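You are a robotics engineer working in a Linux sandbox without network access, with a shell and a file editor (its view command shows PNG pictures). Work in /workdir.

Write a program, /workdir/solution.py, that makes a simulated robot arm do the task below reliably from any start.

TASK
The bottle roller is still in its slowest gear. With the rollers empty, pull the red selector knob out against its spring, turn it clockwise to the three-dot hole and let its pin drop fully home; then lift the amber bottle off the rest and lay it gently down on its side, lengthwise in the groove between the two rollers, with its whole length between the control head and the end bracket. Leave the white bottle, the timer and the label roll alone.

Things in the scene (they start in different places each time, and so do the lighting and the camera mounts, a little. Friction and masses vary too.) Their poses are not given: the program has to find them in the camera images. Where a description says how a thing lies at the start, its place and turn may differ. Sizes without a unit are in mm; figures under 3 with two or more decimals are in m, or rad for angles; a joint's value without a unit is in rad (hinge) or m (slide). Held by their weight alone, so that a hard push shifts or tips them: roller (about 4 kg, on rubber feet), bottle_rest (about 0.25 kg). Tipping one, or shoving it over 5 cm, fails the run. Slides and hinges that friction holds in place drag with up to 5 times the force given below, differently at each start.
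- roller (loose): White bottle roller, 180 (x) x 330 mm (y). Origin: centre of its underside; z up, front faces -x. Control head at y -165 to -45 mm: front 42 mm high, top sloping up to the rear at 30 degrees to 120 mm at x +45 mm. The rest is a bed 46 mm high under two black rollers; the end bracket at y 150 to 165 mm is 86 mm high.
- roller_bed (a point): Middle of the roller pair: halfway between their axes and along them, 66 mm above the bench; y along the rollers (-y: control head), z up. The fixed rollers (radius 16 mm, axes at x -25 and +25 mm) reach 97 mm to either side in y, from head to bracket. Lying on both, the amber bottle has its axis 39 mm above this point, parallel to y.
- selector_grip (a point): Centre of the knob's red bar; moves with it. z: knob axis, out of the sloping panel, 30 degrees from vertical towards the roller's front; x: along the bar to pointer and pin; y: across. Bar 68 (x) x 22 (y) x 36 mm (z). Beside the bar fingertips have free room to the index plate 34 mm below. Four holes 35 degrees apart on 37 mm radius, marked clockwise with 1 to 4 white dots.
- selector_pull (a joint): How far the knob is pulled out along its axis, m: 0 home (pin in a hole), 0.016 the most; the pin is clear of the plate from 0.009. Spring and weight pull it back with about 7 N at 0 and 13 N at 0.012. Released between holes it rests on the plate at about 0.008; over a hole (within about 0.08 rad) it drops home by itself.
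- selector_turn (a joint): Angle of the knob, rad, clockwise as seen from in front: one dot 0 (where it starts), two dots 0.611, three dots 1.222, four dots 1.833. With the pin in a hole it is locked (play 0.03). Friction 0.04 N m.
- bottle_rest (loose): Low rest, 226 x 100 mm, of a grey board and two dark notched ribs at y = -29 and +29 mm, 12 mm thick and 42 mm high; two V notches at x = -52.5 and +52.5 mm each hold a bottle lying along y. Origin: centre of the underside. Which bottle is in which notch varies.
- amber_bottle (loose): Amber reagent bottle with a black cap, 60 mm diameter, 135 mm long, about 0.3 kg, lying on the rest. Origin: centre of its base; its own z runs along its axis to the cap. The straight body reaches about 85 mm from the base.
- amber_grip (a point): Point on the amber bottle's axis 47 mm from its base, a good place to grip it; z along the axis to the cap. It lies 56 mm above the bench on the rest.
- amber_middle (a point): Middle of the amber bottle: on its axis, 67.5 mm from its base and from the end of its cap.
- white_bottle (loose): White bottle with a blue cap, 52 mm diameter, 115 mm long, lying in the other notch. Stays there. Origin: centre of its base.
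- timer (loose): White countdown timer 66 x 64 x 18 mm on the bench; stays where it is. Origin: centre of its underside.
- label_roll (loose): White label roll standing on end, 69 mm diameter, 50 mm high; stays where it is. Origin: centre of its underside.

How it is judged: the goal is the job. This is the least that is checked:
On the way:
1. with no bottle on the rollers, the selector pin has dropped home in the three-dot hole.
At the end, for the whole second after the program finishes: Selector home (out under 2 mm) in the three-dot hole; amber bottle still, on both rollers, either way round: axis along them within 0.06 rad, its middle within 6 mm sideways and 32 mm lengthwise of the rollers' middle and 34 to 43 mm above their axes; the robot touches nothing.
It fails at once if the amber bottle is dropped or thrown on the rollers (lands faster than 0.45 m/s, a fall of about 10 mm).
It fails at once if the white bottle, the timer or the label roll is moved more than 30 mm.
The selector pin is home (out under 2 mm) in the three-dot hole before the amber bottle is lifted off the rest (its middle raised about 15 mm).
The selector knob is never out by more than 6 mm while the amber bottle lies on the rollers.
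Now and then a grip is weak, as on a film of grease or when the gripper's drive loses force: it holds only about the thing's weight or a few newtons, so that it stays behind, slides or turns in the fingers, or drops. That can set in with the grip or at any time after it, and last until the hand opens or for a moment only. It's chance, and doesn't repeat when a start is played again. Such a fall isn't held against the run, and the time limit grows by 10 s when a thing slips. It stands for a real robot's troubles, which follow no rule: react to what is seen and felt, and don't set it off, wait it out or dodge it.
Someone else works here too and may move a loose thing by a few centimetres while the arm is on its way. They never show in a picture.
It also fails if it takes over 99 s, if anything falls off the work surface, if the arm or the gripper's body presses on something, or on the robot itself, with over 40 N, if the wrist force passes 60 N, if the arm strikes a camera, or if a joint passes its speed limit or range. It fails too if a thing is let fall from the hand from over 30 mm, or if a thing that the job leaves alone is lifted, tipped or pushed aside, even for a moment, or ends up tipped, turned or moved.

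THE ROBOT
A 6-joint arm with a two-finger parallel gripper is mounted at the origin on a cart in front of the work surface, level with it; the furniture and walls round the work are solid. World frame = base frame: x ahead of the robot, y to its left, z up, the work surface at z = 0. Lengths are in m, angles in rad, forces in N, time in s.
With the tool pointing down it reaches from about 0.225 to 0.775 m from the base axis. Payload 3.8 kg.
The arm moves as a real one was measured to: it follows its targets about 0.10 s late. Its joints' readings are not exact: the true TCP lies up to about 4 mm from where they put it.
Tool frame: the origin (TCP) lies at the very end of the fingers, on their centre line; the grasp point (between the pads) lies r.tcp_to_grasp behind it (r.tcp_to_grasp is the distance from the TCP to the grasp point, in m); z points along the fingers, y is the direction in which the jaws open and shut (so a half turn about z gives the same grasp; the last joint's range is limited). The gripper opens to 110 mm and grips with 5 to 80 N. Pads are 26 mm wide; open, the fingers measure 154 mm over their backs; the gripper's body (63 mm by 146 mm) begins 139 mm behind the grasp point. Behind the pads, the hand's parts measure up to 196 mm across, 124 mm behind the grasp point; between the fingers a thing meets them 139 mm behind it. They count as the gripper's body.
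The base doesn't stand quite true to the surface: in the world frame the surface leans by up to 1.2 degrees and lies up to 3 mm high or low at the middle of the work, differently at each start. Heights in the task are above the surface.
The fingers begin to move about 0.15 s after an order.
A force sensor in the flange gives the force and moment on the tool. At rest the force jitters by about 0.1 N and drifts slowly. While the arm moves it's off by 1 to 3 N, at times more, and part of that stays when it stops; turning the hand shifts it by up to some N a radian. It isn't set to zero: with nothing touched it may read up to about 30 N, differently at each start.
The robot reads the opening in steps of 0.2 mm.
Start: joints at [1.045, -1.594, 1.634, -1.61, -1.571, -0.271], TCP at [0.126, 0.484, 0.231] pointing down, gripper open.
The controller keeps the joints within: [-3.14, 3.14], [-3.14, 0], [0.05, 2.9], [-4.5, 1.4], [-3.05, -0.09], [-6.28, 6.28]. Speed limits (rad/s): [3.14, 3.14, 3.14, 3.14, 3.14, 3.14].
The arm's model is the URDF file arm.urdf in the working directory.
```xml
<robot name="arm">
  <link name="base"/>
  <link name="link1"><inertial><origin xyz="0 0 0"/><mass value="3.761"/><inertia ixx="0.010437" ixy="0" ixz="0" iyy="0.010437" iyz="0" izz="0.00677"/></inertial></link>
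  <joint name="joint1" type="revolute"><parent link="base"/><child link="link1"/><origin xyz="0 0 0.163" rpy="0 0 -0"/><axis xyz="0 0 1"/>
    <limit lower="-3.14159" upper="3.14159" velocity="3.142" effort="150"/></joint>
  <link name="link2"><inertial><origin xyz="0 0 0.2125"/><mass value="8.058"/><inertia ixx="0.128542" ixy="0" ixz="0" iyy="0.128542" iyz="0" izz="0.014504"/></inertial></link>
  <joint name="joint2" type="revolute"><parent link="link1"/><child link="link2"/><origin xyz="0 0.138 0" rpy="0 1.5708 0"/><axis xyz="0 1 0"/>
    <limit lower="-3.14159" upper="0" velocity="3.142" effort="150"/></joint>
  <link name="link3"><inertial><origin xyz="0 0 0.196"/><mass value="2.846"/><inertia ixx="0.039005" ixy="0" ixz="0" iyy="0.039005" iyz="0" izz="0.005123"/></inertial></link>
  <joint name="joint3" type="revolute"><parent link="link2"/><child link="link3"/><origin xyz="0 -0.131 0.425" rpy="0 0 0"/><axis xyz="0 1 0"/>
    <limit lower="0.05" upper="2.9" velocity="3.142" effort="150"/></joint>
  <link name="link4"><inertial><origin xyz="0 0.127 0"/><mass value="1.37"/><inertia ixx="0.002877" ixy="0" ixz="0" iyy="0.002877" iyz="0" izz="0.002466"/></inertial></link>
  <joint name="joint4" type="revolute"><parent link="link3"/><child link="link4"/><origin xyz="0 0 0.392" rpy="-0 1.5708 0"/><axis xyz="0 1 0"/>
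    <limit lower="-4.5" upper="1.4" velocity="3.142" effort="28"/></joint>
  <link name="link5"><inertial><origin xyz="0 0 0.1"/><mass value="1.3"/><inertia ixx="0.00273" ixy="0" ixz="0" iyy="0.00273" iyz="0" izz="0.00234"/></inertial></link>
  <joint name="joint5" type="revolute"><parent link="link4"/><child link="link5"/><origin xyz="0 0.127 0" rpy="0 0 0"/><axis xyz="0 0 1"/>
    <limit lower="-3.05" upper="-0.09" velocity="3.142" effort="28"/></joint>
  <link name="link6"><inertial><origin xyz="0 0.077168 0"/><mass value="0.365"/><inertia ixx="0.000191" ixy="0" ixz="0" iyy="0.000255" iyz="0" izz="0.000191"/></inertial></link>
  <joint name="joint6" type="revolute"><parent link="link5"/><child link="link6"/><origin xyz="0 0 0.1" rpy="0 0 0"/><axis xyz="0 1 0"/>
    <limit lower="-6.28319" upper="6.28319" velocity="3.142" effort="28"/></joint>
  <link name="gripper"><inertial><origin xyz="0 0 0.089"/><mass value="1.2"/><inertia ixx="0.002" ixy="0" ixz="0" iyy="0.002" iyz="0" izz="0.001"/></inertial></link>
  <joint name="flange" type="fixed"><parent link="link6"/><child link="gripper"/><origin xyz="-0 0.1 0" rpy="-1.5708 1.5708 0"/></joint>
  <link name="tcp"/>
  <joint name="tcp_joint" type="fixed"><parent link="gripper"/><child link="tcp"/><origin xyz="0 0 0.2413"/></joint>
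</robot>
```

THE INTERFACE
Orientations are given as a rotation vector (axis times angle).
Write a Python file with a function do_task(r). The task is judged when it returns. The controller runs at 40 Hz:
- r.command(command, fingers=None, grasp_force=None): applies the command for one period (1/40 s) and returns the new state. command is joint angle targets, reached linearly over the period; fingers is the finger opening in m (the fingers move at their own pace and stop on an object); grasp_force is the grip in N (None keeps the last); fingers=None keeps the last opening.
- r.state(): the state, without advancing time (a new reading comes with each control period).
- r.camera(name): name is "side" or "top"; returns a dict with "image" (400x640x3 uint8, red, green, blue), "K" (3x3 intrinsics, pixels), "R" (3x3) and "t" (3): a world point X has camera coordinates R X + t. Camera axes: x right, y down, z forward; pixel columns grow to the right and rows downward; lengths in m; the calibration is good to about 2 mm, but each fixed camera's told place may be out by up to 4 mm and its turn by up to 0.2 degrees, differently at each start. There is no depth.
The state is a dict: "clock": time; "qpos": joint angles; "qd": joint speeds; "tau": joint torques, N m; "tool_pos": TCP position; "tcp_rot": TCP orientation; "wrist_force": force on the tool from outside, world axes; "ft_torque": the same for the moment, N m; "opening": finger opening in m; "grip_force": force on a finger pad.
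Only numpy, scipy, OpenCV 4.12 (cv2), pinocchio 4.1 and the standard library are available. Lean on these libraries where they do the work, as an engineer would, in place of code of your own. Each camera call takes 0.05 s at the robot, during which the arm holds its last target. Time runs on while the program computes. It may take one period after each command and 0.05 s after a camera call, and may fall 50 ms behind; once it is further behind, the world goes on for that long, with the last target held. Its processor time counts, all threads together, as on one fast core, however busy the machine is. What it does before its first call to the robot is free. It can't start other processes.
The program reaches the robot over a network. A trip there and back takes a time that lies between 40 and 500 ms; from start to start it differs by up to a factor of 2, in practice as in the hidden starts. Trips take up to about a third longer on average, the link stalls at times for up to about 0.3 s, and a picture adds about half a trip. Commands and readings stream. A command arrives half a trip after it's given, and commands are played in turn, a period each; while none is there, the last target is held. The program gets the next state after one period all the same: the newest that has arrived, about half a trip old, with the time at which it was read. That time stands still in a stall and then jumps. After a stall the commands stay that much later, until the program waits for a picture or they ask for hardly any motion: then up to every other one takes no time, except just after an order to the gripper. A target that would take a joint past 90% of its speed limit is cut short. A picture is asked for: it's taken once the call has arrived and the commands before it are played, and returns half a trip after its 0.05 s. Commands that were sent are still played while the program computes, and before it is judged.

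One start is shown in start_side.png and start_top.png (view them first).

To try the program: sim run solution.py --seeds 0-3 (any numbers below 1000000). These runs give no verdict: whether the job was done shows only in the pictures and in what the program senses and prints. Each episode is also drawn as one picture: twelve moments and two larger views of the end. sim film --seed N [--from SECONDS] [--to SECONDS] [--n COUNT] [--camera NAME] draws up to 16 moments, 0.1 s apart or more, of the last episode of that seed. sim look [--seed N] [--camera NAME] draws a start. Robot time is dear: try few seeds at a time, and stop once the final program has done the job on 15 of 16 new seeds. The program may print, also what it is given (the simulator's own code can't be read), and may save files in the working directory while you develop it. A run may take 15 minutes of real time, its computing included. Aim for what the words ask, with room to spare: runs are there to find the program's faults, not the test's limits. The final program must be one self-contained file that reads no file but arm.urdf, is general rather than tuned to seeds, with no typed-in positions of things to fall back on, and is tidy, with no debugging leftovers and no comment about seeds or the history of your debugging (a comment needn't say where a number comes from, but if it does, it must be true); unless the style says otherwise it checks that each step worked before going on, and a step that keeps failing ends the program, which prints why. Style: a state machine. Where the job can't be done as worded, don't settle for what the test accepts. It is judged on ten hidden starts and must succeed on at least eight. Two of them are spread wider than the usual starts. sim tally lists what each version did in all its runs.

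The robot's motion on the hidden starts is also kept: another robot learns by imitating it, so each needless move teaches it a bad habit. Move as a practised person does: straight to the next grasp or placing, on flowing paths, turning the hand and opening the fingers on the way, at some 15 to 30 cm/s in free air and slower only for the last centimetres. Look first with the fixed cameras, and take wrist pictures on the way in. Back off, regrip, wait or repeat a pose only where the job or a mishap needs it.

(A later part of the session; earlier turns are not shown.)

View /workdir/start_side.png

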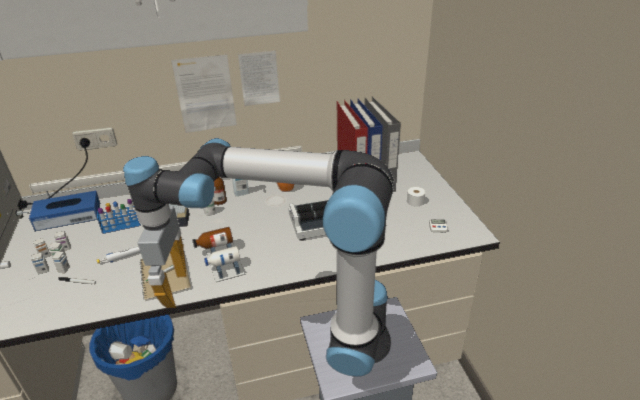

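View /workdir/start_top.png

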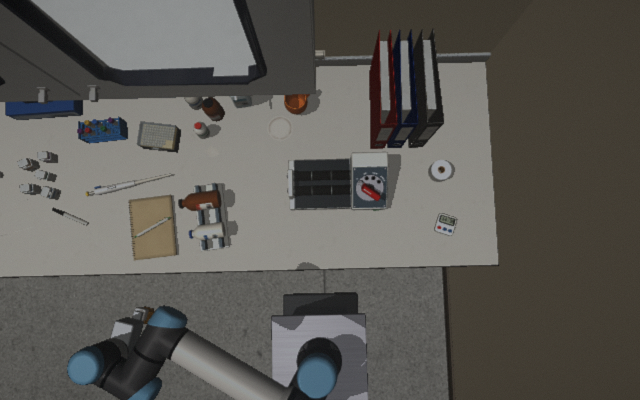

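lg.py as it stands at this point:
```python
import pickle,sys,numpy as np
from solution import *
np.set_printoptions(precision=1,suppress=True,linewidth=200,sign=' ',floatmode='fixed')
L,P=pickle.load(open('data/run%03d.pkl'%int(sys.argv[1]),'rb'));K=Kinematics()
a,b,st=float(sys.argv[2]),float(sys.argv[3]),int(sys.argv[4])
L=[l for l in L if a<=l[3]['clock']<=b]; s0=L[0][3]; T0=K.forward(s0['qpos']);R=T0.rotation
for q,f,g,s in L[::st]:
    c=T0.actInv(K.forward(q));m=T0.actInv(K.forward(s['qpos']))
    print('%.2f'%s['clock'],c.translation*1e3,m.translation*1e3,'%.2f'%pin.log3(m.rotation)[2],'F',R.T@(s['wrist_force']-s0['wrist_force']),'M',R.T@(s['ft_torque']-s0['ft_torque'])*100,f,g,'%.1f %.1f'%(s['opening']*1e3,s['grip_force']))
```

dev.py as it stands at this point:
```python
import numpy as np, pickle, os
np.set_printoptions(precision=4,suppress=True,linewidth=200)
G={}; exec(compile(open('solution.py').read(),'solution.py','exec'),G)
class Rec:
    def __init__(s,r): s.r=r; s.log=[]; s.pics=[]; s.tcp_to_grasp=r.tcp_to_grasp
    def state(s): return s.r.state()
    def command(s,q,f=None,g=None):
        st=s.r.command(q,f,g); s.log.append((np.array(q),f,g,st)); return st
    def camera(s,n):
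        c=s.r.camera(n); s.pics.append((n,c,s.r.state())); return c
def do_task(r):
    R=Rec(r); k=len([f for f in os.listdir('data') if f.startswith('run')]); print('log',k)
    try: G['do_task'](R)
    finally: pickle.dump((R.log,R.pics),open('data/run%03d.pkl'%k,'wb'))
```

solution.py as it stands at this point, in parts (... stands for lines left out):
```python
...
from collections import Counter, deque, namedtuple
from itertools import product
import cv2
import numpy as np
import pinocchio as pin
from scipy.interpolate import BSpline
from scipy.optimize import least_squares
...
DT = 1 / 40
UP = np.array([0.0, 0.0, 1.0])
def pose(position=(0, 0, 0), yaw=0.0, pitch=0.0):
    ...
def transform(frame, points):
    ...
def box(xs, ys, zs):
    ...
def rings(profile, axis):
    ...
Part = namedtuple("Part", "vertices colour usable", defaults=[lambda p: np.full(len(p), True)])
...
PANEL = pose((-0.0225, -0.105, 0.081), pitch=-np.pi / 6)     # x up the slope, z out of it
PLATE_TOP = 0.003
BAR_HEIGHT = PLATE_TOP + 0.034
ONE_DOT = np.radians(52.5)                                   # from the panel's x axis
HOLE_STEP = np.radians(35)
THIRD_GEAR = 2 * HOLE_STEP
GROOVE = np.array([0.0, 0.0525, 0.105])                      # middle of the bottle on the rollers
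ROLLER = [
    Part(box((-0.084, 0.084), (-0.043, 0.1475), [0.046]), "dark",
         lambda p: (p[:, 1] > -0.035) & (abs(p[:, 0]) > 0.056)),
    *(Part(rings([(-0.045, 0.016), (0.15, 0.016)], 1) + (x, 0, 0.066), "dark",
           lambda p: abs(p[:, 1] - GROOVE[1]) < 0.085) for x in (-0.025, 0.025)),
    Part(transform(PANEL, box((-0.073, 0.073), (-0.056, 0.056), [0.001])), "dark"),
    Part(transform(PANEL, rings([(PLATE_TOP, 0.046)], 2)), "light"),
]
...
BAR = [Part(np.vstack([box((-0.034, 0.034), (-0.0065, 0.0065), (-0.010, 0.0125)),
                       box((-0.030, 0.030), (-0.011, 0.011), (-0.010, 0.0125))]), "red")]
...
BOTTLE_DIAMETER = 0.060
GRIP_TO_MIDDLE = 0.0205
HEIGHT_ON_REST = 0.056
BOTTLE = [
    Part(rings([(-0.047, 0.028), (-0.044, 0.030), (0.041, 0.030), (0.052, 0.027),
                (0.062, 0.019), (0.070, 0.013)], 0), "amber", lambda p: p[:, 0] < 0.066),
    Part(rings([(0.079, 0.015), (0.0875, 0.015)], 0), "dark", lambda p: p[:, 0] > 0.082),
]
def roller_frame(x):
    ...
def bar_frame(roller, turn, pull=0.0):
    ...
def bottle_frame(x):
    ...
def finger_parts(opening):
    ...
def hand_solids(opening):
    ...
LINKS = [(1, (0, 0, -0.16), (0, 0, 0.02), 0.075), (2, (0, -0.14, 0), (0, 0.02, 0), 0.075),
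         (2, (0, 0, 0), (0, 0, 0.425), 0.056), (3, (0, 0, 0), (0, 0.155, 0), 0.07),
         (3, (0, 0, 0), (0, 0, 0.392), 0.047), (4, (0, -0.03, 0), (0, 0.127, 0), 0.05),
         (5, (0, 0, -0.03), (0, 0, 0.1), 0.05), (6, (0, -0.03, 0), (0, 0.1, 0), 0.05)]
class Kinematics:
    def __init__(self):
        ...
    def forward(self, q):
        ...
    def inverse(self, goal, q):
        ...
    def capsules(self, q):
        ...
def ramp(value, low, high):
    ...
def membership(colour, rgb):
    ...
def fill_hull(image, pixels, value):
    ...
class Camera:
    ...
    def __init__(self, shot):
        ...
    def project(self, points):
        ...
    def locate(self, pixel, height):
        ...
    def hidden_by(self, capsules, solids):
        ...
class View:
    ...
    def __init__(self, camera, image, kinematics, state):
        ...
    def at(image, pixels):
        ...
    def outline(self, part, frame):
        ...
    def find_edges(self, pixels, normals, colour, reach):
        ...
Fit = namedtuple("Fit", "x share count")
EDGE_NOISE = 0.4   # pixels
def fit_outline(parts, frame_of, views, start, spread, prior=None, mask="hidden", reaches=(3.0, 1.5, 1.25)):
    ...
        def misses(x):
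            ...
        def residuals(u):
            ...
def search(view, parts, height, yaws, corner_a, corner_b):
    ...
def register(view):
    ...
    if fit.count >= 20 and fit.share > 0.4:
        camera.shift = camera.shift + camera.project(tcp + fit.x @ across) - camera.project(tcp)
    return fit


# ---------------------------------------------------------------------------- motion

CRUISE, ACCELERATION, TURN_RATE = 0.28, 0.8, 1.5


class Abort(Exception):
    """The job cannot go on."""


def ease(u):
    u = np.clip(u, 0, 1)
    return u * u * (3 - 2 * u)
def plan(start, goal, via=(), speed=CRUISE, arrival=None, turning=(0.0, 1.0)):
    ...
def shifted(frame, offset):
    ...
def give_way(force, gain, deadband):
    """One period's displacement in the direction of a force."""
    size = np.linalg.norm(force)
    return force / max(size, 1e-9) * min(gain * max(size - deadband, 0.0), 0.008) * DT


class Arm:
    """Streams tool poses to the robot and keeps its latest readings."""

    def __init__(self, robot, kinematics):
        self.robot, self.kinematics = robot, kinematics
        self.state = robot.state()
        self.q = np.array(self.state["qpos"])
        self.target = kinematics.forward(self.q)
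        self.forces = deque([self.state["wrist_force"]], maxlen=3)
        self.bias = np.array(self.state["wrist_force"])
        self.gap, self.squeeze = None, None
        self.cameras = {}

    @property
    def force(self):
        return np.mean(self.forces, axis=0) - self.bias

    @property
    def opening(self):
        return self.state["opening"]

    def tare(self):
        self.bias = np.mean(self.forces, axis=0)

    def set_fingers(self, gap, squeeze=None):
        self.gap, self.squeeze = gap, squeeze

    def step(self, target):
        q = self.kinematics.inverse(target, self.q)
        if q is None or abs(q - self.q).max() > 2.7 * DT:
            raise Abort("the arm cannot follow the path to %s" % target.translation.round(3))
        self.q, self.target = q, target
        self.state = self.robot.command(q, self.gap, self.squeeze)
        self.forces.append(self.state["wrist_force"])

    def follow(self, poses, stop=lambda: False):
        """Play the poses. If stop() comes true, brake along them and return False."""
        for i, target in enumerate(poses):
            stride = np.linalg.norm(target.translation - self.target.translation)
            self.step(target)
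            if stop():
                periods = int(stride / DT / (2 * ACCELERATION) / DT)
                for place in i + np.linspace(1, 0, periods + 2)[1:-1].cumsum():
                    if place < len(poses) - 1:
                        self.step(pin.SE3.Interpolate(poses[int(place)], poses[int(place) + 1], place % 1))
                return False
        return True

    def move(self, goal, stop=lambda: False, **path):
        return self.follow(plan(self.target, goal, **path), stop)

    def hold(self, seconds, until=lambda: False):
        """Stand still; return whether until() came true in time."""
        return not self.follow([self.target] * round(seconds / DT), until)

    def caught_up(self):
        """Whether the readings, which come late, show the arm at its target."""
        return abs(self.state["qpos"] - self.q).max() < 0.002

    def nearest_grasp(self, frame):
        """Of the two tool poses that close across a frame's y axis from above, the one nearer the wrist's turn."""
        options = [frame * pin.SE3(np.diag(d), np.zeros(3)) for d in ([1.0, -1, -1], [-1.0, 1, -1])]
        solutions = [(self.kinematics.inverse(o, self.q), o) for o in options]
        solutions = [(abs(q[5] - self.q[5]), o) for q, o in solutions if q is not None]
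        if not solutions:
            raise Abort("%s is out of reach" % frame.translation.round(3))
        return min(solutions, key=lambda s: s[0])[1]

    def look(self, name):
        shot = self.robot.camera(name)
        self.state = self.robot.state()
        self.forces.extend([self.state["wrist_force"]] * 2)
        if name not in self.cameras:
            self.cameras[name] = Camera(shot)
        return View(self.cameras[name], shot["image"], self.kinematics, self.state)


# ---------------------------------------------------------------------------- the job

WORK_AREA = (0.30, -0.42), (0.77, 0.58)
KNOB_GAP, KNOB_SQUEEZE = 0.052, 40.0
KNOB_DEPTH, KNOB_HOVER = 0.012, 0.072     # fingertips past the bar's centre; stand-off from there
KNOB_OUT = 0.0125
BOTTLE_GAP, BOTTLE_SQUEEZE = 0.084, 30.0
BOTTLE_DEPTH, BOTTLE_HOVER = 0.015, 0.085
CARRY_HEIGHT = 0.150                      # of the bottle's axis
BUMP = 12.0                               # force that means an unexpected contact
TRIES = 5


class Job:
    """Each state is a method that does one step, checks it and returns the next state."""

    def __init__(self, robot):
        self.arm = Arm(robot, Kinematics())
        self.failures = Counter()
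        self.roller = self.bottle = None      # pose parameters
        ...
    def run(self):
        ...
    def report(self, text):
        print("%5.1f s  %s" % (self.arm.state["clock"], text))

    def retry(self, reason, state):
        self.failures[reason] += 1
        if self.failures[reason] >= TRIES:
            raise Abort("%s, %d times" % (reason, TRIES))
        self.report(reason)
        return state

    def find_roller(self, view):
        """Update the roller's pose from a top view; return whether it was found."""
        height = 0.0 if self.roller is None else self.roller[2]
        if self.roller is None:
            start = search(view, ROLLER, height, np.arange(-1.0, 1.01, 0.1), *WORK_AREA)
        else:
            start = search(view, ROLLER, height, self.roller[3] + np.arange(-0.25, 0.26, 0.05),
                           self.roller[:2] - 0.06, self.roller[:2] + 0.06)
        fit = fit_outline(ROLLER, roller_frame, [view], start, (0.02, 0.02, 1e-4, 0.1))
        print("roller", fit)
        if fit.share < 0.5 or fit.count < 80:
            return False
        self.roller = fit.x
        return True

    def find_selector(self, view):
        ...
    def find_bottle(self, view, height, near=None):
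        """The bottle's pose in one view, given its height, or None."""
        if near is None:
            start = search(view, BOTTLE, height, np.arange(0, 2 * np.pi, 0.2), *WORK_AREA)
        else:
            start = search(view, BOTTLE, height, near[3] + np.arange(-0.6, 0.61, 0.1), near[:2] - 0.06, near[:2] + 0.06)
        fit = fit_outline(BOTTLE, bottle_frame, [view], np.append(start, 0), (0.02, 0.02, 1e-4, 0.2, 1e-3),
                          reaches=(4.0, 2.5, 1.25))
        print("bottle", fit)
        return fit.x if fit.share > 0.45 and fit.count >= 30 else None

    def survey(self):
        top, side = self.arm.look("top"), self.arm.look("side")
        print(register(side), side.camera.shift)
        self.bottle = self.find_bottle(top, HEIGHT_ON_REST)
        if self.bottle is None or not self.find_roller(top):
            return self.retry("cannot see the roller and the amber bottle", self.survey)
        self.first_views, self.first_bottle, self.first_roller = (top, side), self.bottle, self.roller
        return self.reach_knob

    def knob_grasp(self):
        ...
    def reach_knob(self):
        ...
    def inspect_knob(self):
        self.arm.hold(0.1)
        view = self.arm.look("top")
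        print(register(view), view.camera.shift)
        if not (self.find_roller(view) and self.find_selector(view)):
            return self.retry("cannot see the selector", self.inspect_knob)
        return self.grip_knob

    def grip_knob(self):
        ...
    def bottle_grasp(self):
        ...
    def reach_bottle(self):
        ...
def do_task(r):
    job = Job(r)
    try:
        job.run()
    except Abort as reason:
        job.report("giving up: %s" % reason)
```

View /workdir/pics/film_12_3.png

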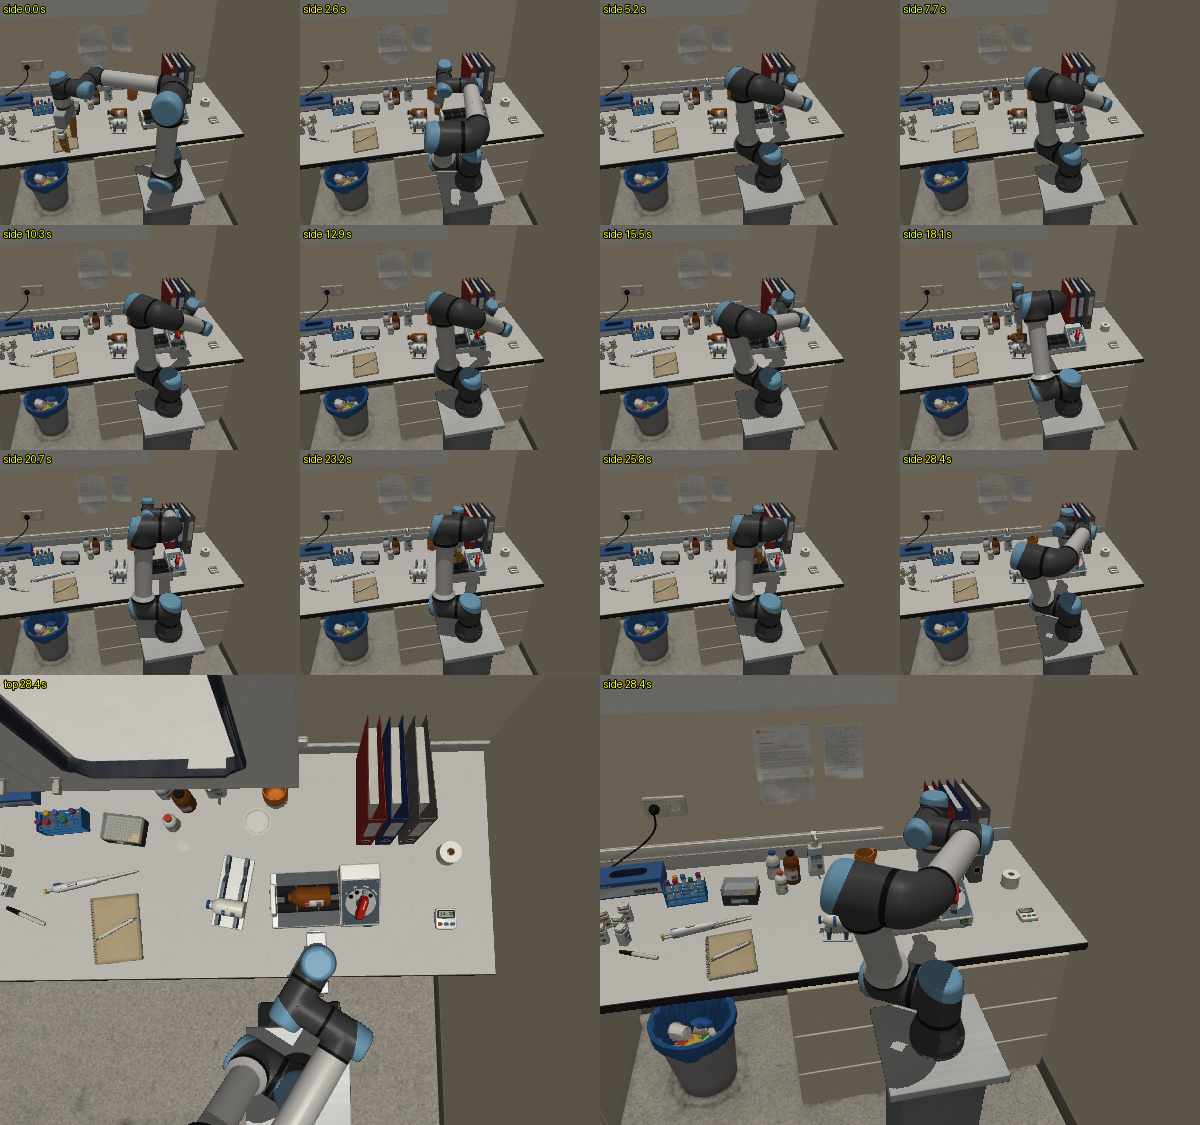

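```bash
cd /workdir; python3 lg.py 0 18.85 19.2 1; cat > t3.py <<'E'
import pickle,sys,numpy as np,cv2
from solution import *
L,P=pickle.load(open('data/run%03d.pkl'%int(sys.argv[1]),'rb'));K=Kinematics()
print([(n,round(s['clock'],1)) for n,c,s in P])
tops=[c['image'].astype(np.float32) for n,c,s in P if n=='top']
a,b=tops[0],tops[-1]
f=lambda im:cv2.resize(im[130:240,180:400,::-1],None,fx=4,fy=4,interpolation=cv2.INTER_CUBIC).clip(0,255).astype(np.uint8)
n,c,s=[p for p in P if p[0]=='side'][1]
cv2.imwrite('a.png',np.vstack([np.hstack([f(b),f(128+(a-b))]),np.hstack([f(tops[-2]),f(np.roll(c['image'],(-40,30),(0,1)).astype(np.float32))])]))
E
python3 t3.py 0
```

View /workdir/a.png

```text
18.87 [-0.1 -0.1  0.0] [ 0.0  0.0 -0.0] -0.00 F [ 0.0  0.0  0.0] M [ 0.0  0.0  0.0] 0.0 30.0 83.9 0.0
18.90 [-0.1 -0.1  0.0] [-0.0 -0.0  0.0] -0.00 F [ 0.4  0.2  0.1] M [ 0.8  2.2 -0.2] 0.0 30.0 83.9 0.0
18.93 [-0.1 -0.1  0.0] [-0.0 -0.0  0.1] 0.00 F [-0.1  0.2 -0.1] M [ 1.9  1.7  0.1] 0.0 30.0 83.9 0.0
18.95 [-0.1 -0.1  0.0] [-0.0 -0.0  0.1] -0.00 F [ 0.1 -0.1 -0.1] M [ 1.0  1.3  0.4] 0.0 30.0 81.0 0.0
18.98 [-0.1 -0.1  0.0] [-0.1 -0.1  0.1] -0.00 F [ 0.2  0.2  0.2] M [ 0.7  2.4 -0.0] 0.0 30.0 74.9 0.0
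19.00 [-0.1 -0.1  0.0] [-0.1 -0.1  0.0] -0.00 F [ 0.4 -0.2 -0.9] M [-31.5  11.5  -0.2] 0.0 30.0 67.0 1.5
19.02 [-0.1 -0.1  0.0] [-0.1  0.3  0.1] -0.00 F [ 1.7 11.0 -0.2] M [-312.7   40.7   -1.2] 0.0 30.0 61.1 3.6
19.05 [-0.1 -0.1  0.0] [-0.1 -0.0  0.0] -0.00 F [ 4.0 -2.3  2.0] M [ 57.9  86.7   3.0] 0.0 30.0 56.9 30.0
19.08 [-0.1 -0.1  0.0] [-0.0 -0.1  0.1] 0.00 F [ 0.2 -1.5  2.6] M [ 34.1   1.8   3.5] 0.0 30.0 56.9 30.0
19.09 [-0.1 -0.1  0.0] [ 0.0 -0.1  0.1] 0.00 F [ 0.2 -1.2  2.9] M [ 39.2   3.1   3.2] 0.0 30.0 56.9 30.0
19.12 [-0.1 -0.1  0.0] [ 0.0 -0.1  0.1] 0.00 F [ 0.4 -0.8  2.6] M [ 35.2   4.0   1.5] 0.0 30.0 56.9 30.0
19.15 [-0.1 -0.1  0.0] [ 0.0 -0.1  0.2] 0.00 F [ 0.2 -1.0  2.1] M [ 31.6   3.9   3.3] 0.0 30.0 56.9 30.0
19.18 [-0.1 -0.1  0.0] [ 0.0 -0.1  0.2] 0.00 F [ 0.1 -1.0  2.3] M [ 31.7   4.5   2.5] 0.0 30.0 56.9 30.0
19.20 [-0.1 -0.1  0.0] [ 0.0 -0.1  0.2] 0.00 F [ 0.3 -1.2  2.1] M [ 32.0   4.3   1.0] 0.0 30.0 56.9 30.0
[('top', 0.2), ('side', 0.5), ('top', 4.2), ('top', 13.8), ('top', 14.9), ('side', 17.5), ('top', 21.9), ('top', 27.3)]
```

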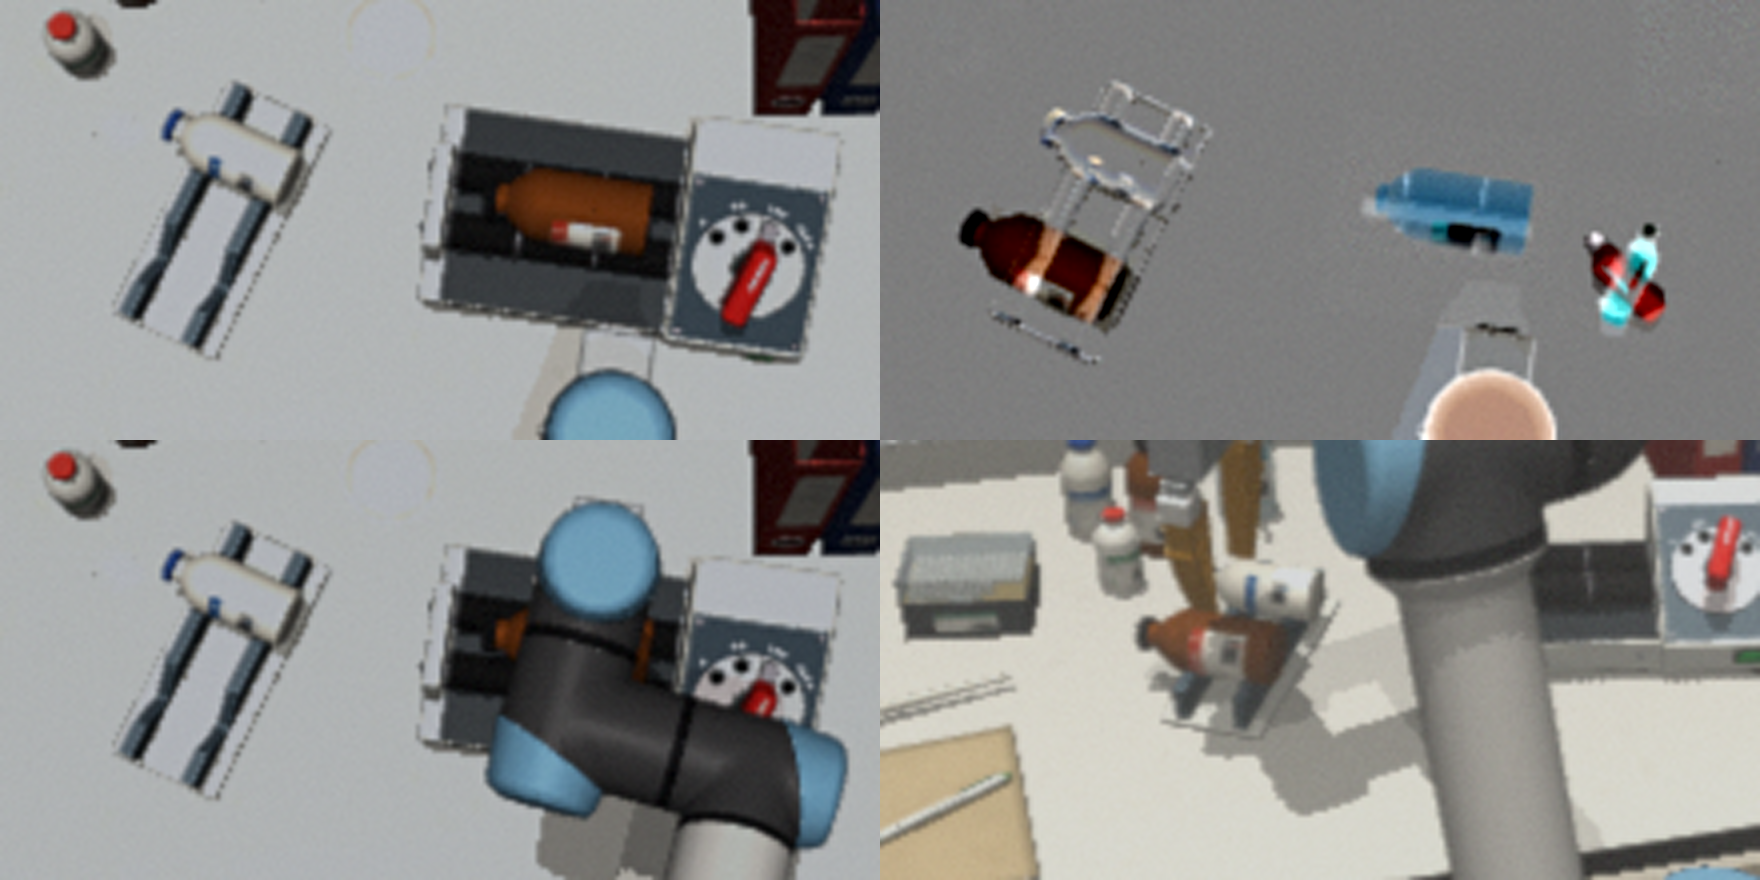

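```bash
cd /workdir; python3 - <<'E'
s=open('p2.py').read()
s=s[:s.index("# ---------------------------------------------------------------------------- the job")]
s=s.replace('''    def caught_up(self):
        """Whether the readings, which come late, show the arm at its target."""
        return abs(self.state["qpos"] - self.q).max() < 0.002
''','''    def ease_fingers(self, start, end, seconds):
        for gap in np.linspace(start, end, round(seconds / DT)):
            self.gap = gap
            self.step(self.target)

    def creep_down(self, speed, floor, stop):
        """Sink until stop() comes true (True) or the tool is at height floor (False).

        The target waits when the readings fall behind, so a stalled link cannot make it press hard.
        """
        for _ in range(round(10 / DT)):
            if stop():
                return True
            if self.target.translation[2] < floor:
                break
            lead = self.measured.translation[2] - self.target.translation[2]
            self.step(shifted(self.target, -UP * speed * DT * (lead < 0.4 * speed)))
        return False

    def clear_view(self, points):
        """The nearest pose, hand upright, from which the arm leaves the points in the top camera's sight."""
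        camera, here = self.cameras["top"], self.target
        upright = pin.SE3(pose(yaw=np.arctan2(*here.rotation[1::-1, 0])).rotation @ np.diag([1.0, -1, -1]),
                          np.append(here.translation[:2], SAFE_HEIGHT))
        best = (np.inf, upright)
        for distance, bearing in product((0.13, 0.17, 0.22, 0.28), np.radians([180, 150, 210, 120, 240, 90, 270])):
            goal = shifted(upright, distance * np.array([np.cos(bearing), np.sin(bearing), 0]))
            x, y, _ = goal.translation
            q = self.kinematics.inverse(goal, self.q) if 0.25 < x < 0.56 and 0.32 < np.hypot(x, y) < 0.65 else None
            if q is not None:
                solids = [transform(goal, solid) for solid in hand_solids(self.opening)]
                hidden = View.at(camera.hidden_by(self.kinematics.capsules(q), solids), camera.project(points)).sum()
                if hidden == 0:
                    return goal
                best = min(best, (hidden, goal), key=lambda b: b[0])
        return best[1]
''')
s=s.replace('''    def tare(self):
        self.bias = np.mean(self.forces, axis=0)
''','''    @property
    def moment(self):
        return self.state["ft_torque"] - self.moment_bias

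    @property
    def measured(self):
        return self.kinematics.forward(self.state["qpos"])

    def tare(self):
        self.bias, self.moment_bias = np.mean(self.forces, axis=0), np.array(self.state["ft_torque"])

    def bumped(self):
        return np.linalg.norm(self.force) > BUMP

    def grips(self, width):
        """Whether the fingers press firmly on something of about this width."""
        return abs(self.opening - width) < 0.006 and self.state["grip_force"] > 0.7 * self.squeeze
''').replace('''        self.bias = np.array(self.state["wrist_force"])
''','').replace('''        self.cameras = {}
''','''        self.cameras = {}
        self.tare()
''').replace("CRUISE, ACCELERATION, TURN_RATE = 0.28, 0.8, 1.5\n","""CRUISE, ACCELERATION, TURN_RATE = 0.28, 0.8, 1.5
SAFE_HEIGHT = 0.19     # fingertips above everything near the work
BUMP = 12.0            # force that means an unexpected contact
""")
open('p2.py','w').write(s)
E
cat > p3.py <<'E'
# ---------------------------------------------------------------------------- the job

WORK_AREA = (0.30, -0.42), (0.77, 0.58)
BAR_WIDTH, KNOB_GAP, KNOB_SQUEEZE = 0.022, 0.052, 35.0
KNOB_DEPTH, KNOB_HOVER = 0.012, 0.072     # fingertips past the bar's centre; stand-off from there
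KNOB_OUT, KNOB_ON_PLATE = 0.0125, 0.008
BOTTLE_GAP, BOTTLE_SQUEEZE, LANDING_SQUEEZE = 0.084, 30.0, 12.0
BOTTLE_DEPTH, BOTTLE_HOVER = 0.015, 0.085  # fingertips below the bottle's axis; stand-off from there
CARRY_HEIGHT, GROOVE_HOVER = 0.150, 0.018  # of the bottle's axis: above the bench; above its final place
TRIES = 5


class Job:
    """Each state is a method that does one step, checks it and returns the next state."""

    def __init__(self, robot):
        self.arm = Arm(robot, Kinematics())
        self.failures = Counter()
        self.roller = self.bottle = None      # pose parameters
        self.turn, self.pull = 0.0, 0.0       # selector
        self.first = None                     # views and poses from the survey
        self.top_view = None                  # the latest in which the bottle was found
        self.handled = self.fallen = False    # whether the bottle has been gripped; has left its notch
        self.in_hand = None                   # the tool's pose in the bottle's frame
        self.held_opening = None

    def run(self):
        state = self.survey
        while state:
            self.report(state.__name__)
            state = state()

    def report(self, text):
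        print("%5.1f s  %s" % (self.arm.state["clock"], text))

    def retry(self, reason, state):
        self.failures[reason] += 1
        if self.failures[reason] >= TRIES:
            raise Abort("%s, %d times" % (reason, TRIES))
        self.report("  " + reason)
        return state

    # ------------------------------------------------------------------------ seeing

    def find_roller(self, view):
        """Update the roller's pose from a top view; return whether it was found."""
        if self.roller is None:
            start = search(view, ROLLER, 0.0, np.arange(-1.0, 1.01, 0.1), *WORK_AREA)
        else:
            start = search(view, ROLLER, self.roller[2], self.roller[3] + np.arange(-0.25, 0.26, 0.05),
                           self.roller[:2] - 0.06, self.roller[:2] + 0.06)
        fit = fit_outline(ROLLER, roller_frame, [view], start, (0.02, 0.02, 1e-4, 0.1))
        print("DBG roller", fit)
        if fit.share < 0.5 or fit.count < 70:
            return False
        self.roller = fit.x
        return True

    def find_selector(self, view):
        """Update the selector's turn and pull from a top view; return whether it was found."""
        fits = [fit_outline(BAR, lambda x: bar_frame(self.roller, *x), [view], (self.turn + d, 0.003), (0.2, 0.008))
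                for d in (0, -0.25, 0.25)]
        fit = max(fits, key=lambda f: f.count)
        print("DBG bar", fit)
        if fit.share < 0.5 or fit.count < 15:
            return False
        turn, pull = fit.x
        hole = HOLE_STEP * round(turn / HOLE_STEP)
        in_hole = abs(turn - hole) / 0.08 + max(pull, 0) / (KNOB_ON_PLATE / 2) < 1.8
        self.turn, self.pull = (hole, 0.0) if in_hole else (turn, KNOB_ON_PLATE)
        return True

    def in_third_gear(self):
        return self.pull == 0 and np.isclose(self.turn, THIRD_GEAR)

    @staticmethod
    def find_bottle(view, height, near=None):
        """The bottle's pose in one view, given its height, or None."""
        if near is None:
            start = search(view, BOTTLE, height, np.arange(0, 2 * np.pi, 0.2), *WORK_AREA)
        else:
            start = search(view, BOTTLE, height, near[3] + np.arange(-0.6, 0.61, 0.1), near[:2] - 0.06, near[:2] + 0.06)
        fit = fit_outline(BOTTLE, bottle_frame, [view], np.append(start, 0), (0.02, 0.02, 1e-4, 0.2, 1e-3),
                          reaches=(4.0, 2.5, 1.25))
        print("DBG bottle", fit)
        return fit.x if fit.share > 0.45 and fit.count >= 25 else None

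    @staticmethod
    def triangulate_bottle(views, guess, height_spread, pitch_spread=1e-3):
        fit = fit_outline(BOTTLE, bottle_frame, views, guess, (0.02, 0.02, height_spread, 0.2, pitch_spread),
                          reaches=(5.0, 4.0, 2.5, 1.25))
        print("DBG stereo", fit)
        return fit.x if fit.share > 0.55 else guess

    def on_roller(self, bottle):
        """The bottle's middle in the roller's frame, and the sine of its angle to the rollers."""
        frame = roller_frame(self.roller).actInv(bottle_frame(bottle) * pose((GRIP_TO_MIDDLE, 0, 0)))
        return frame.translation, frame.rotation[0, 0]

    def likely_height(self, bottle):
        """Height of the bottle's axis, judged by what lies under it."""
        (x, y, _), _ = self.on_roller(bottle)
        if abs(x) < 0.095 and abs(y) < 0.165:
            return self.roller[2] + (GROOVE[2] if abs(x) < 0.045 else 0.080)
        across, along, _ = abs(bottle_frame(self.picked_from).actInv(bottle[:3]))[[1, 0, 2]]
        on_rest = along < 0.05 and across < 0.06
        return self.picked_from[2] - (0 if on_rest else HEIGHT_ON_REST - BOTTLE_DIAMETER / 2)

    # ------------------------------------------------------------------------ the selector

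    def survey(self):
        top, side = self.arm.look("top"), self.arm.look("side")
        print("DBG", register(side), side.camera.shift)
        self.bottle = self.find_bottle(top, HEIGHT_ON_REST)
        if self.bottle is None or not self.find_roller(top):
            return self.retry("cannot see the roller and the amber bottle", self.survey)
        self.first = {"views": (top, side), "bottle": self.bottle, "roller": self.roller}
        return self.reach_knob

    def knob_grasp(self):
        bar = bar_frame(self.roller, self.turn, self.pull)
        return self.arm.nearest_grasp(bar * pose((0, 0, -KNOB_DEPTH))), bar.rotation[:, 2]

    def reach_knob(self):
        arm = self.arm
        grasp, axis = self.knob_grasp()
        hover = shifted(grasp, axis * KNOB_HOVER)
        start, end = arm.target.translation, hover.translation
        arm.set_fingers(KNOB_GAP)
        arm.move(hover, via=[(start + end) / 2 + (0.06, 0.03, 0.02), end + axis * 0.04 + (0, 0.03, 0)])
        return self.inspect_knob

    def leave_knob(self):
        arm = self.arm
        arm.set_fingers(KNOB_GAP)
        grasp, axis = self.knob_grasp()
        arm.move(shifted(arm.target, axis * (KNOB_HOVER - (arm.target.translation - grasp.translation) @ axis)))
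        return self.inspect_knob

    def inspect_knob(self):
        """From just above the knob: register the top camera and see where the roller is now."""
        self.arm.hold(0.1)
        view = self.arm.look("top")
        print("DBG", register(view), view.camera.shift)
        self.roller[2] = fit_outline(ROLLER[:3], roller_frame, self.first["views"], self.first["roller"],
                                     (0.02, 0.02, 0.004, 0.1), reaches=(4.0, 2.5, 1.25)).x[2]
        if not (self.find_roller(view) and self.find_selector(view)):
            return self.retry("cannot see the selector", self.inspect_knob)
        self.top_view = view
        return self.reach_bottle if self.in_third_gear() else self.grip_knob

    def grip_knob(self):
        arm = self.arm
        grasp, axis = self.knob_grasp()
        above = (arm.target.translation - grasp.translation) @ axis
        arm.tare()
        if not arm.move(grasp, arm.bumped, via=[grasp.translation + axis * above * 0.7], speed=0.15, arrival=0.06,
                        turning=(0, 0.7)):
            return self.retry("the fingers struck something at the knob", self.leave_knob)
        arm.set_fingers(0.0, KNOB_SQUEEZE)
        if not self.work_knob(1.2, stop=lambda: arm.grips(BAR_WIDTH)):
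            return self.retry("no firm grip on the knob", self.release_knob)
        return self.pull_knob

    def tension(self):
        """How hard the knob draws the hand in."""
        return self.arm.force @ self.arm.target.rotation[:, 2]

    def work_knob(self, seconds, out=0.0, turn=0.0, stop=lambda: False):
        """Pull and turn the hand about its axis, giving way sideways; return whether stop() ended it."""
        arm = self.arm
        for share in np.diff(ease(np.linspace(0, 1, round(seconds / DT) + 1))):
            sideways = arm.target.rotation.T @ arm.force * (1, 1, 0)
            arm.step(arm.target * pose(give_way(sideways, 2e-4, 2.5) - UP * out * share, turn * share))
            self.turn += turn * share
            if stop():
                return True
        return False

    def pull_knob(self):
        if self.work_knob(0.6, out=KNOB_OUT - self.pull, stop=lambda: self.tension() > 22):
            return self.retry("the knob does not come out", self.release_knob)
        self.work_knob(0.1)
        if not self.work_knob(0.6, stop=lambda: self.tension() > 8.5):
            return self.retry("the knob slipped", self.release_knob)
        return self.turn_knob

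    def turn_knob(self):
        arm = self.arm
        turn = THIRD_GEAR - self.turn

        def trouble():
            return self.tension() < 5 or abs(arm.moment @ arm.target.rotation[:, 2]) > 0.7

        if self.work_knob(0.5 + abs(turn) * 1.1, turn=turn, stop=trouble):
            return self.retry("the knob slipped or stuck", self.release_knob)
        return self.seat_knob

    def seat_knob(self):
        """Let the spring draw the pin into the hole; the hand stops a millimetre short."""
        self.work_knob(0.7, out=0.001 - KNOB_OUT, stop=lambda: self.tension() < -2)
        return self.release_knob

    def release_knob(self):
        arm = self.arm
        arm.set_fingers(KNOB_GAP)
        arm.hold(0.3)
        view = arm.look("top")
        if not (self.find_roller(view) and self.find_selector(view)):
            return self.retry("cannot see the selector", self.leave_knob)
        if not self.in_third_gear():
            return self.retry("the pin is not home in the three-dot hole", self.grip_knob)
        self.top_view = view
        return self.reach_bottle

    # ------------------------------------------------------------------------ the bottle

    def bottle_grasp(self):
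        bottle = bottle_frame(self.bottle)
        return self.arm.nearest_grasp(bottle * pose((0, 0, -BOTTLE_DEPTH))), bottle.rotation[:, 2]

    def reach_bottle(self):
        arm = self.arm
        if not self.handled:
            seen = self.find_bottle(self.top_view, self.bottle[2], self.bottle)
            self.bottle = self.bottle if seen is None else seen
        grasp, axis = self.bottle_grasp()
        hover = shifted(grasp, axis * BOTTLE_HOVER)
        start, end = arm.target.translation, hover.translation
        via = []
        if np.linalg.norm((end - start)[:2]) > 0.1:
            back = -arm.target.rotation[:, 2]
            out = start + back * max(SAFE_HEIGHT - start[2], 0) / back[2]
            via = [out, out + (end - out) * (0.2, 0.2, 0), np.append(end[:2], max(end[2] + 0.02, SAFE_HEIGHT - 0.02))]
        path = plan(arm.target, hover, via, turning=(0.15, 0.95))
        arm.follow(path[:len(path) // 3])
        arm.set_fingers(BOTTLE_GAP)
        arm.follow(path[len(path) // 3:])
        return self.inspect_bottle

    def inspect_bottle(self):
        """From just above the bottle, which only the side camera can see: is it still where it was?"""
        self.arm.hold(0.1)
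        side = self.arm.look("side")
        if self.fallen:
            self.bottle = self.triangulate_bottle((self.top_view, side), self.bottle, 0.012, 0.15)
            return self.grip_bottle
        expected = self.bottle
        if not self.handled:
            print("DBG", register(side), side.camera.shift)
            height = self.triangulate_bottle(self.first["views"], self.first["bottle"], 0.005)[2]
            seen = self.find_bottle(self.top_view, height, self.bottle)
            expected = self.bottle if seen is None else seen
        seen = self.find_bottle(side, expected[2], expected)
        moved = seen is None or np.linalg.norm(seen[:2] - expected[:2]) > 0.007 or abs(seen[3] - expected[3]) > 0.1
        if seen is None or (moved and self.handled):
            self.bottle = expected
            return self.retry("the bottle is not where it was", self.withdraw)
        if not self.handled:
            self.bottle = seen if moved else self.triangulate_bottle((self.top_view, side), expected, 0.002)
        return self.grip_bottle

    def grip_bottle(self):
        arm = self.arm
        grasp, axis = self.bottle_grasp()
        if not self.handled:
            self.picked_from, self.handled = self.bottle, True
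        above = (arm.target.translation - grasp.translation) @ axis
        arm.tare()
        if not arm.move(grasp, arm.bumped, via=[grasp.translation + axis * above * 0.75], speed=0.15, arrival=0.06,
                        turning=(0, 0.5)):
            return self.retry("the fingers struck something at the bottle", self.withdraw)
        arm.set_fingers(BOTTLE_GAP, BOTTLE_SQUEEZE)
        arm.ease_fingers(BOTTLE_DIAMETER + 0.012, BOTTLE_DIAMETER - 0.004, 0.3)
        arm.set_fingers(0.0, BOTTLE_SQUEEZE)
        if not arm.hold(1.0, until=lambda: arm.grips(BOTTLE_DIAMETER)):
            return self.retry("no firm grip on the bottle", self.let_go)
        self.in_hand = bottle_frame(self.bottle).actInv(arm.target)
        return self.carry

    def let_go(self):
        self.arm.set_fingers(BOTTLE_GAP)
        self.arm.hold(0.3)
        return self.reach_bottle

    def groove_pose(self):
        """The tool's pose when the bottle lies in the middle of the groove, whichever way round is nearer."""
        options = [roller_frame(self.roller) * pose(GROOVE, yaw) * pose((-GRIP_TO_MIDDLE, 0, 0)) * self.in_hand
                   for yaw in (np.pi / 2, -np.pi / 2)]
        return max(options, key=lambda o: o.rotation[:, 0] @ self.arm.target.rotation[:, 0])

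    def bottle_lost(self):
        return self.arm.opening < BOTTLE_DIAMETER - 0.008

    def carry(self):
        arm = self.arm
        hover = shifted(self.groove_pose(), UP * GROOVE_HOVER)
        start = arm.target.translation
        rise, fall = (np.append(p[:2], CARRY_HEIGHT - BOTTLE_DEPTH) for p in (start, hover.translation))
        arm.move(hover, self.bottle_lost, via=[rise, (rise + fall) / 2, fall], turning=(0.2, 0.85))
        if not self.bottle_lost():
            arm.hold(0.1)
            self.find_roller(arm.look("top"))
        if self.bottle_lost():
            stayed = np.linalg.norm((arm.measured.translation - start)[:2]) < 0.04
            return self.retry("the bottle slipped", self.let_go if stayed else self.withdraw)
        return self.lay_down

    def lay_down(self):
        arm = self.arm
        goal = self.groove_pose()
        arm.tare()
        arm.set_fingers(0.0, LANDING_SQUEEZE)

        def ended():
            return arm.force[2] > 6 or self.bottle_lost()

        above = shifted(goal, UP * 0.005)
        if arm.move(above, ended, via=[goal.translation + UP * GROOVE_HOVER * 0.8], speed=0.08, arrival=0.025):
            if not arm.creep_down(0.008, goal.translation[2] - 0.02, ended):
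                raise Abort("the bottle meets no rollers")
        if self.bottle_lost():
            return self.retry("the bottle slipped", self.withdraw)
        print("DBG touch", arm.measured.translation - goal.translation, arm.force)
        arm.step(shifted(arm.target, UP * (arm.measured.translation[2] - arm.target.translation[2]) / 2))
        arm.ease_fingers(arm.opening, BOTTLE_DIAMETER + 0.012, 0.35)
        return self.withdraw

    def withdraw(self):
        """Take the open hand up and out of the top camera's way."""
        arm = self.arm
        here = arm.target.translation
        arm.set_fingers(BOTTLE_GAP)
        goal = arm.clear_view(box(here[0] + np.linspace(-0.04, 0.04, 3), here[1] + np.linspace(-0.09, 0.09, 5), [0.08]))
        arm.move(goal, via=[np.append(here[:2], max(here[2], SAFE_HEIGHT))], turning=(0.3, 1))
        return self.locate_bottle

    def locate_bottle(self):
        """End the job if the bottle lies in the groove; otherwise fetch it from where it is."""
        view = self.arm.look("top")
        self.find_roller(view)
        seen = self.find_bottle(view, 0.08)
        if seen is None:
            return self.retry("cannot see the amber bottle", self.withdraw)
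        if self.handled:
            seen[2] = self.likely_height(seen)
        else:
            seen[2] = self.bottle[2]
        refined = self.find_bottle(view, seen[2], seen)
        seen = seen if refined is None else refined
        middle, skew = self.on_roller(seen)
        print("DBG final", middle - GROOVE, skew)
        if abs(middle[0]) < 0.008 and abs(middle[1] - GROOVE[1]) < 0.025 and abs(skew) < 0.08:
            self.report("done")
            return None
        still = np.linalg.norm(seen[:2] - self.bottle[:2]) < 0.003
        self.bottle, self.top_view, self.fallen = seen, view, self.handled
        if not still:
            return self.locate_bottle
        return self.retry("the bottle is not in the groove", self.reach_bottle)


def do_task(r):
    job = Job(r)
    try:
        job.run()
    except Abort as reason:
        job.report("giving up: %s" % reason)
E
cat p1.py p2.py p3.py > solution.py
python3 - <<'E'
s=open('dev.py').read()
s=s.replace("k=len([f for f in os.listdir('data') if f.startswith('run')])","k=int(abs(r.state()['wrist_force']).sum()*1e6)%100000")
open('dev.py','w').write(s)
import pickle,numpy as np
d=pickle.load(open('data/cap00.pkl','rb'))
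E
sim run dev.py --seeds 0-2
```

```text
seed 0: ran (25.28 s, 0.35 s of it while the program computed)
  peaks (forces smoothed over 0.04 s; joint_speed as a share of its limit): {'wrist_N': 16.26, 'joint_speed': 0.31}
  printed:
    log 85857
      0.0 s  survey
    DBG Fit(x=array([0.0038, 0.0011]), share=0.94, count=94) [-1.1221  1.0222]
    DBG bottle Fit(x=array([0.5363, 0.3363, 0.056 , 1.2964, 0.    ]), share=0.86, count=86)
    DBG roller Fit(x=array([ 0.5978, -0.1082, -0.    , -0.1922]), share=0.9145907473309609, count=514)
      0.5 s  reach_knob
      3.8 s  inspect_knob
    DBG Fit(x=array([-0.0008, -0.0029]), share=0.96, count=48) [ 0.4139 -0.8655]
    DBG roller Fit(x=array([ 0.5951, -0.1071, -0.0022, -0.1924]), share=0.9244532803180915, count=465)
    DBG bar Fit(x=array([0.021 , 0.0001]), share=0.9736842105263158, count=37)
      4.2 s  grip_knob
      5.5 s  pull_knob
      6.2 s  turn_knob
      8.1 s  seat_knob
      8.8 s  release_knob
    DBG roller Fit(x=array([ 0.5952, -0.107 , -0.0022, -0.1917]), share=0.9140969162995595, count=415)
    DBG bar Fit(x=array([1.2428, 0.0014]), share=0.9142857142857143, count=32)
      9.3 s  reach_bottle
    DBG bottle Fit(x=array([ 0.5333,  0.3376,  0.056 ,  1.2971, -0.    ]), share=0.8712871287128713, count=88)
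     12.1 s  inspect_bottle
    DBG Fit(x=array([-0.0021,  0.0007]), share=0.8, count=60) [-0.5137  1.1528]
    DBG stereo Fit(x=array([ 0.5329,  0.3366,  0.0571,  1.2941, -0.    ]), share=0.8082901554404145, count=156)
    DBG bottle Fit(x=array([ 0.5331,  0.3374,  0.0571,  1.2973, -0.    ]), share=0.8712871287128713, count=88)
    DBG bottle Fit(x=array([0.533 , 0.3348, 0.0571, 1.2935, 0.    ]), share=0.8148148148148148, count=66)
    DBG stereo Fit(x=array([ 0.5329,  0.3364,  0.0576,  1.2947, -0.    ]), share=0.8516483516483516, count=155)
     12.4 s  grip_bottle
     14.1 s  carry
     14.8 s    the bottle slipped
     14.8 s  let_go
     15.1 s  reach_bottle
     15.7 s  inspect_bottle
    DBG bottle Fit(x=array([0.5363, 0.3335, 0.0576, 1.2757, 0.    ]), share=0.8024691358024691, count=65)
     16.1 s  grip_bottle
     17.7 s  carry
    DBG roller Fit(x=array([ 0.5955, -0.107 , -0.0022, -0.1917]), share=0.8698630136986302, count=127)
     20.2 s  lay_down
    DBG touch [-0.0002 -0.      0.0002] [-3.1968  1.5195  7.0426]
     22.1 s  withdraw
     23.4 s  locate_bottle
    DBG roller Fit(x=array([ 0.5953, -0.107 , -0.0022, -0.1932]), share=0.772635814889336, count=384)
    DBG bottle Fit(x=array([ 0.6071, -0.0798,  0.08  ,  1.4244, -0.    ]), share=0.57, count=57)
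    DBG bottle Fit(x=array([ 0.6034, -0.0786,  0.1028,  1.4171, -0.    ]), share=0.6568627450980392, count=67)
    DBG final [ 0.0017 -0.0025  0.    ] -0.0394097566875129
     23.8 s  done
seed 1: ran (21.49 s, 0.38 s of it while the program computed)
  peaks (forces smoothed over 0.04 s; joint_speed as a share of its limit): {'wrist_N': 17.72, 'joint_speed': 0.44}
  printed:
    log 23752
      0.0 s  survey
    DBG Fit(x=array([-0.0031, -0.0016]), share=0.9791666666666666, count=94) [ 0.807  -1.0756]
    DBG bottle Fit(x=array([0.4154, 0.219 , 0.056 , 1.831 , 0.    ]), share=0.8613861386138614, count=87)
    DBG roller Fit(x=array([ 0.5843, -0.0203, -0.    ,  0.1864]), share=0.7882562277580071, count=443)
      0.6 s  reach_knob
      3.8 s  inspect_knob
    DBG Fit(x=array([0.0038, 0.0015]), share=0.9090909090909091, count=50) [-1.1112  0.6604]
    DBG roller Fit(x=array([ 0.587 , -0.0243, -0.0034,  0.1855]), share=0.796875, count=408)
    DBG bar Fit(x=array([ 0.034 , -0.0001]), share=0.8717948717948718, count=34)
      4.2 s  grip_knob
      5.6 s  pull_knob
      6.3 s  turn_knob
      8.2 s  seat_knob
      8.9 s  release_knob
    DBG roller Fit(x=array([ 0.587 , -0.0243, -0.0034,  0.1853]), share=0.771551724137931, count=358)
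    DBG bar Fit(x=array([ 1.2038, -0.0009]), share=0.9142857142857143, count=32)
      9.6 s  reach_bottle
    DBG bottle Fit(x=array([0.4175, 0.2153, 0.056 , 1.8308, 0.    ]), share=0.8613861386138614, count=87)
     11.7 s  inspect_bottle
    DBG Fit(x=array([-0.0009, -0.0003]), share=0.987012987012987, count=76) [ 1.028  -1.2504]
    DBG stereo Fit(x=array([ 0.4176,  0.215 ,  0.0516,  1.8337, -0.    ]), share=0.8205128205128205, count=160)
    DBG bottle Fit(x=array([0.4177, 0.2159, 0.0516, 1.8331, 0.    ]), share=0.84, count=84)
    DBG bottle Fit(x=array([ 0.4181,  0.2138,  0.0516,  1.84  , -0.    ]), share=0.8433734939759037, count=70)
    DBG stereo Fit(x=array([ 0.4176,  0.215 ,  0.0519,  1.8353, -0.    ]), share=0.819672131147541, count=150)
     12.2 s  grip_bottle
     13.9 s  carry
    DBG roller Fit(x=array([ 0.5871, -0.0242, -0.0034,  0.1862]), share=0.9319371727748691, count=178)
     16.0 s  lay_down
    DBG touch [-0.0003 -0.0001 -0.0031] [-3.0414  0.4991  7.4553]
     18.4 s  withdraw
     19.6 s  locate_bottle
    DBG roller Fit(x=array([ 0.5868, -0.0242, -0.0034,  0.187 ]), share=0.7252336448598131, count=388)
    DBG bottle Fit(x=array([ 0.5844,  0.0056,  0.08  ,  1.7382, -0.    ]), share=0.7227722772277227, count=73)
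    DBG bottle Fit(x=array([ 0.5816,  0.0058,  0.1016,  1.7365, -0.    ]), share=0.696078431372549, count=71)
    DBG final [ 0.0009 -0.0016 -0.    ] 0.021288614442578846
     20.0 s  done
seed 2: ran (25.32 s, 0.38 s of it while the program computed)
  peaks (forces smoothed over 0.04 s; joint_speed as a share of its limit): {'wrist_N': 32.11, 'joint_speed': 0.38}; upsets: ['roller was moved 19 mm at 5.1 s']
  printed:
    log 77462
      0.0 s  survey
    DBG Fit(x=array([ 0.0045, -0.0073]), share=0.8105263157894737, count=77) [-2.8786 -1.4392]
    DBG bottle Fit(x=array([ 0.5337,  0.2735,  0.056 ,  0.914 , -0.    ]), share=0.7628865979381443, count=74)
    DBG roller Fit(x=array([ 0.572 , -0.1036, -0.    , -0.1638]), share=0.8768115942028986, count=484)
      0.6 s  reach_knob
      3.9 s  inspect_knob
    DBG Fit(x=array([ 0.0007, -0.0038]), share=0.98, count=49) [ 0.0426 -1.22  ]
    DBG roller Fit(x=array([ 0.5682, -0.1035, -0.003 , -0.1643]), share=0.8975903614457831, count=447)
    DBG bar Fit(x=array([0.0389, 0.0003]), share=0.9722222222222222, count=35)
      4.4 s  grip_knob
      5.9 s  pull_knob
      6.6 s  turn_knob
      7.4 s    the knob slipped or stuck
      7.4 s  release_knob
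    DBG roller Fit(x=array([ 0.5808, -0.1075, -0.003 , -0.1941]), share=0.875, count=413)
    DBG bar Fit(x=array([0.4356, 0.0073]), share=0.8545454545454545, count=47)
      8.1 s    the pin is not home in the three-dot hole
      8.1 s  grip_knob
      9.0 s  pull_knob
      9.7 s  turn_knob
     11.1 s  seat_knob
     11.8 s  release_knob
    DBG roller Fit(x=array([ 0.5808, -0.1073, -0.003 , -0.1938]), share=0.8811659192825112, count=393)
    DBG bar Fit(x=array([1.227 , 0.0031]), share=0.9142857142857143, count=32)
     12.6 s  reach_bottle
    DBG bottle Fit(x=array([ 0.5294,  0.2737,  0.056 ,  0.9142, -0.    ]), share=0.7835051546391752, count=76)
     15.1 s  inspect_bottle
    DBG Fit(x=array([-0.0021, -0.0008]), share=0.9876543209876543, count=80) [-2.3072 -1.741 ]
    DBG stereo Fit(x=array([ 0.5294,  0.2734,  0.0542,  0.9064, -0.    ]), share=0.7741935483870968, count=144)
    DBG bottle Fit(x=array([ 0.5297,  0.274 ,  0.0542,  0.9154, -0.    ]), share=0.7731958762886598, count=75)
    DBG bottle Fit(x=array([ 0.5277,  0.2717,  0.0542,  0.8995, -0.    ]), share=0.7974683544303798, count=63)
    DBG stereo Fit(x=array([ 0.5294,  0.2735,  0.0541,  0.9048, -0.    ]), share=0.7771428571428571, count=136)
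     15.6 s  grip_bottle
     17.4 s  carry
    DBG roller Fit(x=array([ 0.5811, -0.1077, -0.003 , -0.1944]), share=0.8811188811188811, count=126)
     20.0 s  lay_down
    DBG touch [-0.0001 -0.     -0.0003] [-2.9469  0.1039  6.2311]
     22.1 s  withdraw
     23.4 s  locate_bottle
    DBG roller Fit(x=array([ 0.581 , -0.1073, -0.003 , -0.1936]), share=0.75, count=372)
    DBG bottle Fit(x=array([ 0.5906, -0.0798,  0.08  ,  1.3675, -0.    ]), share=0.5714285714285714, count=56)
    DBG bottle Fit(x=array([ 0.5886, -0.0794,  0.102 ,  1.3911,  0.    ]), share=0.69, count=69)
    DBG final [ 0.0017 -0.0032  0.    ] -0.013911700433990565
     23.8 s  done
seed 0 drawn, picture: /workdir/pics/film_15_0.png
seed 1 drawn, picture: /workdir/pics/film_15_1.png
seed 2 drawn, picture: /workdir/pics/film_15_2.png
3 run
```

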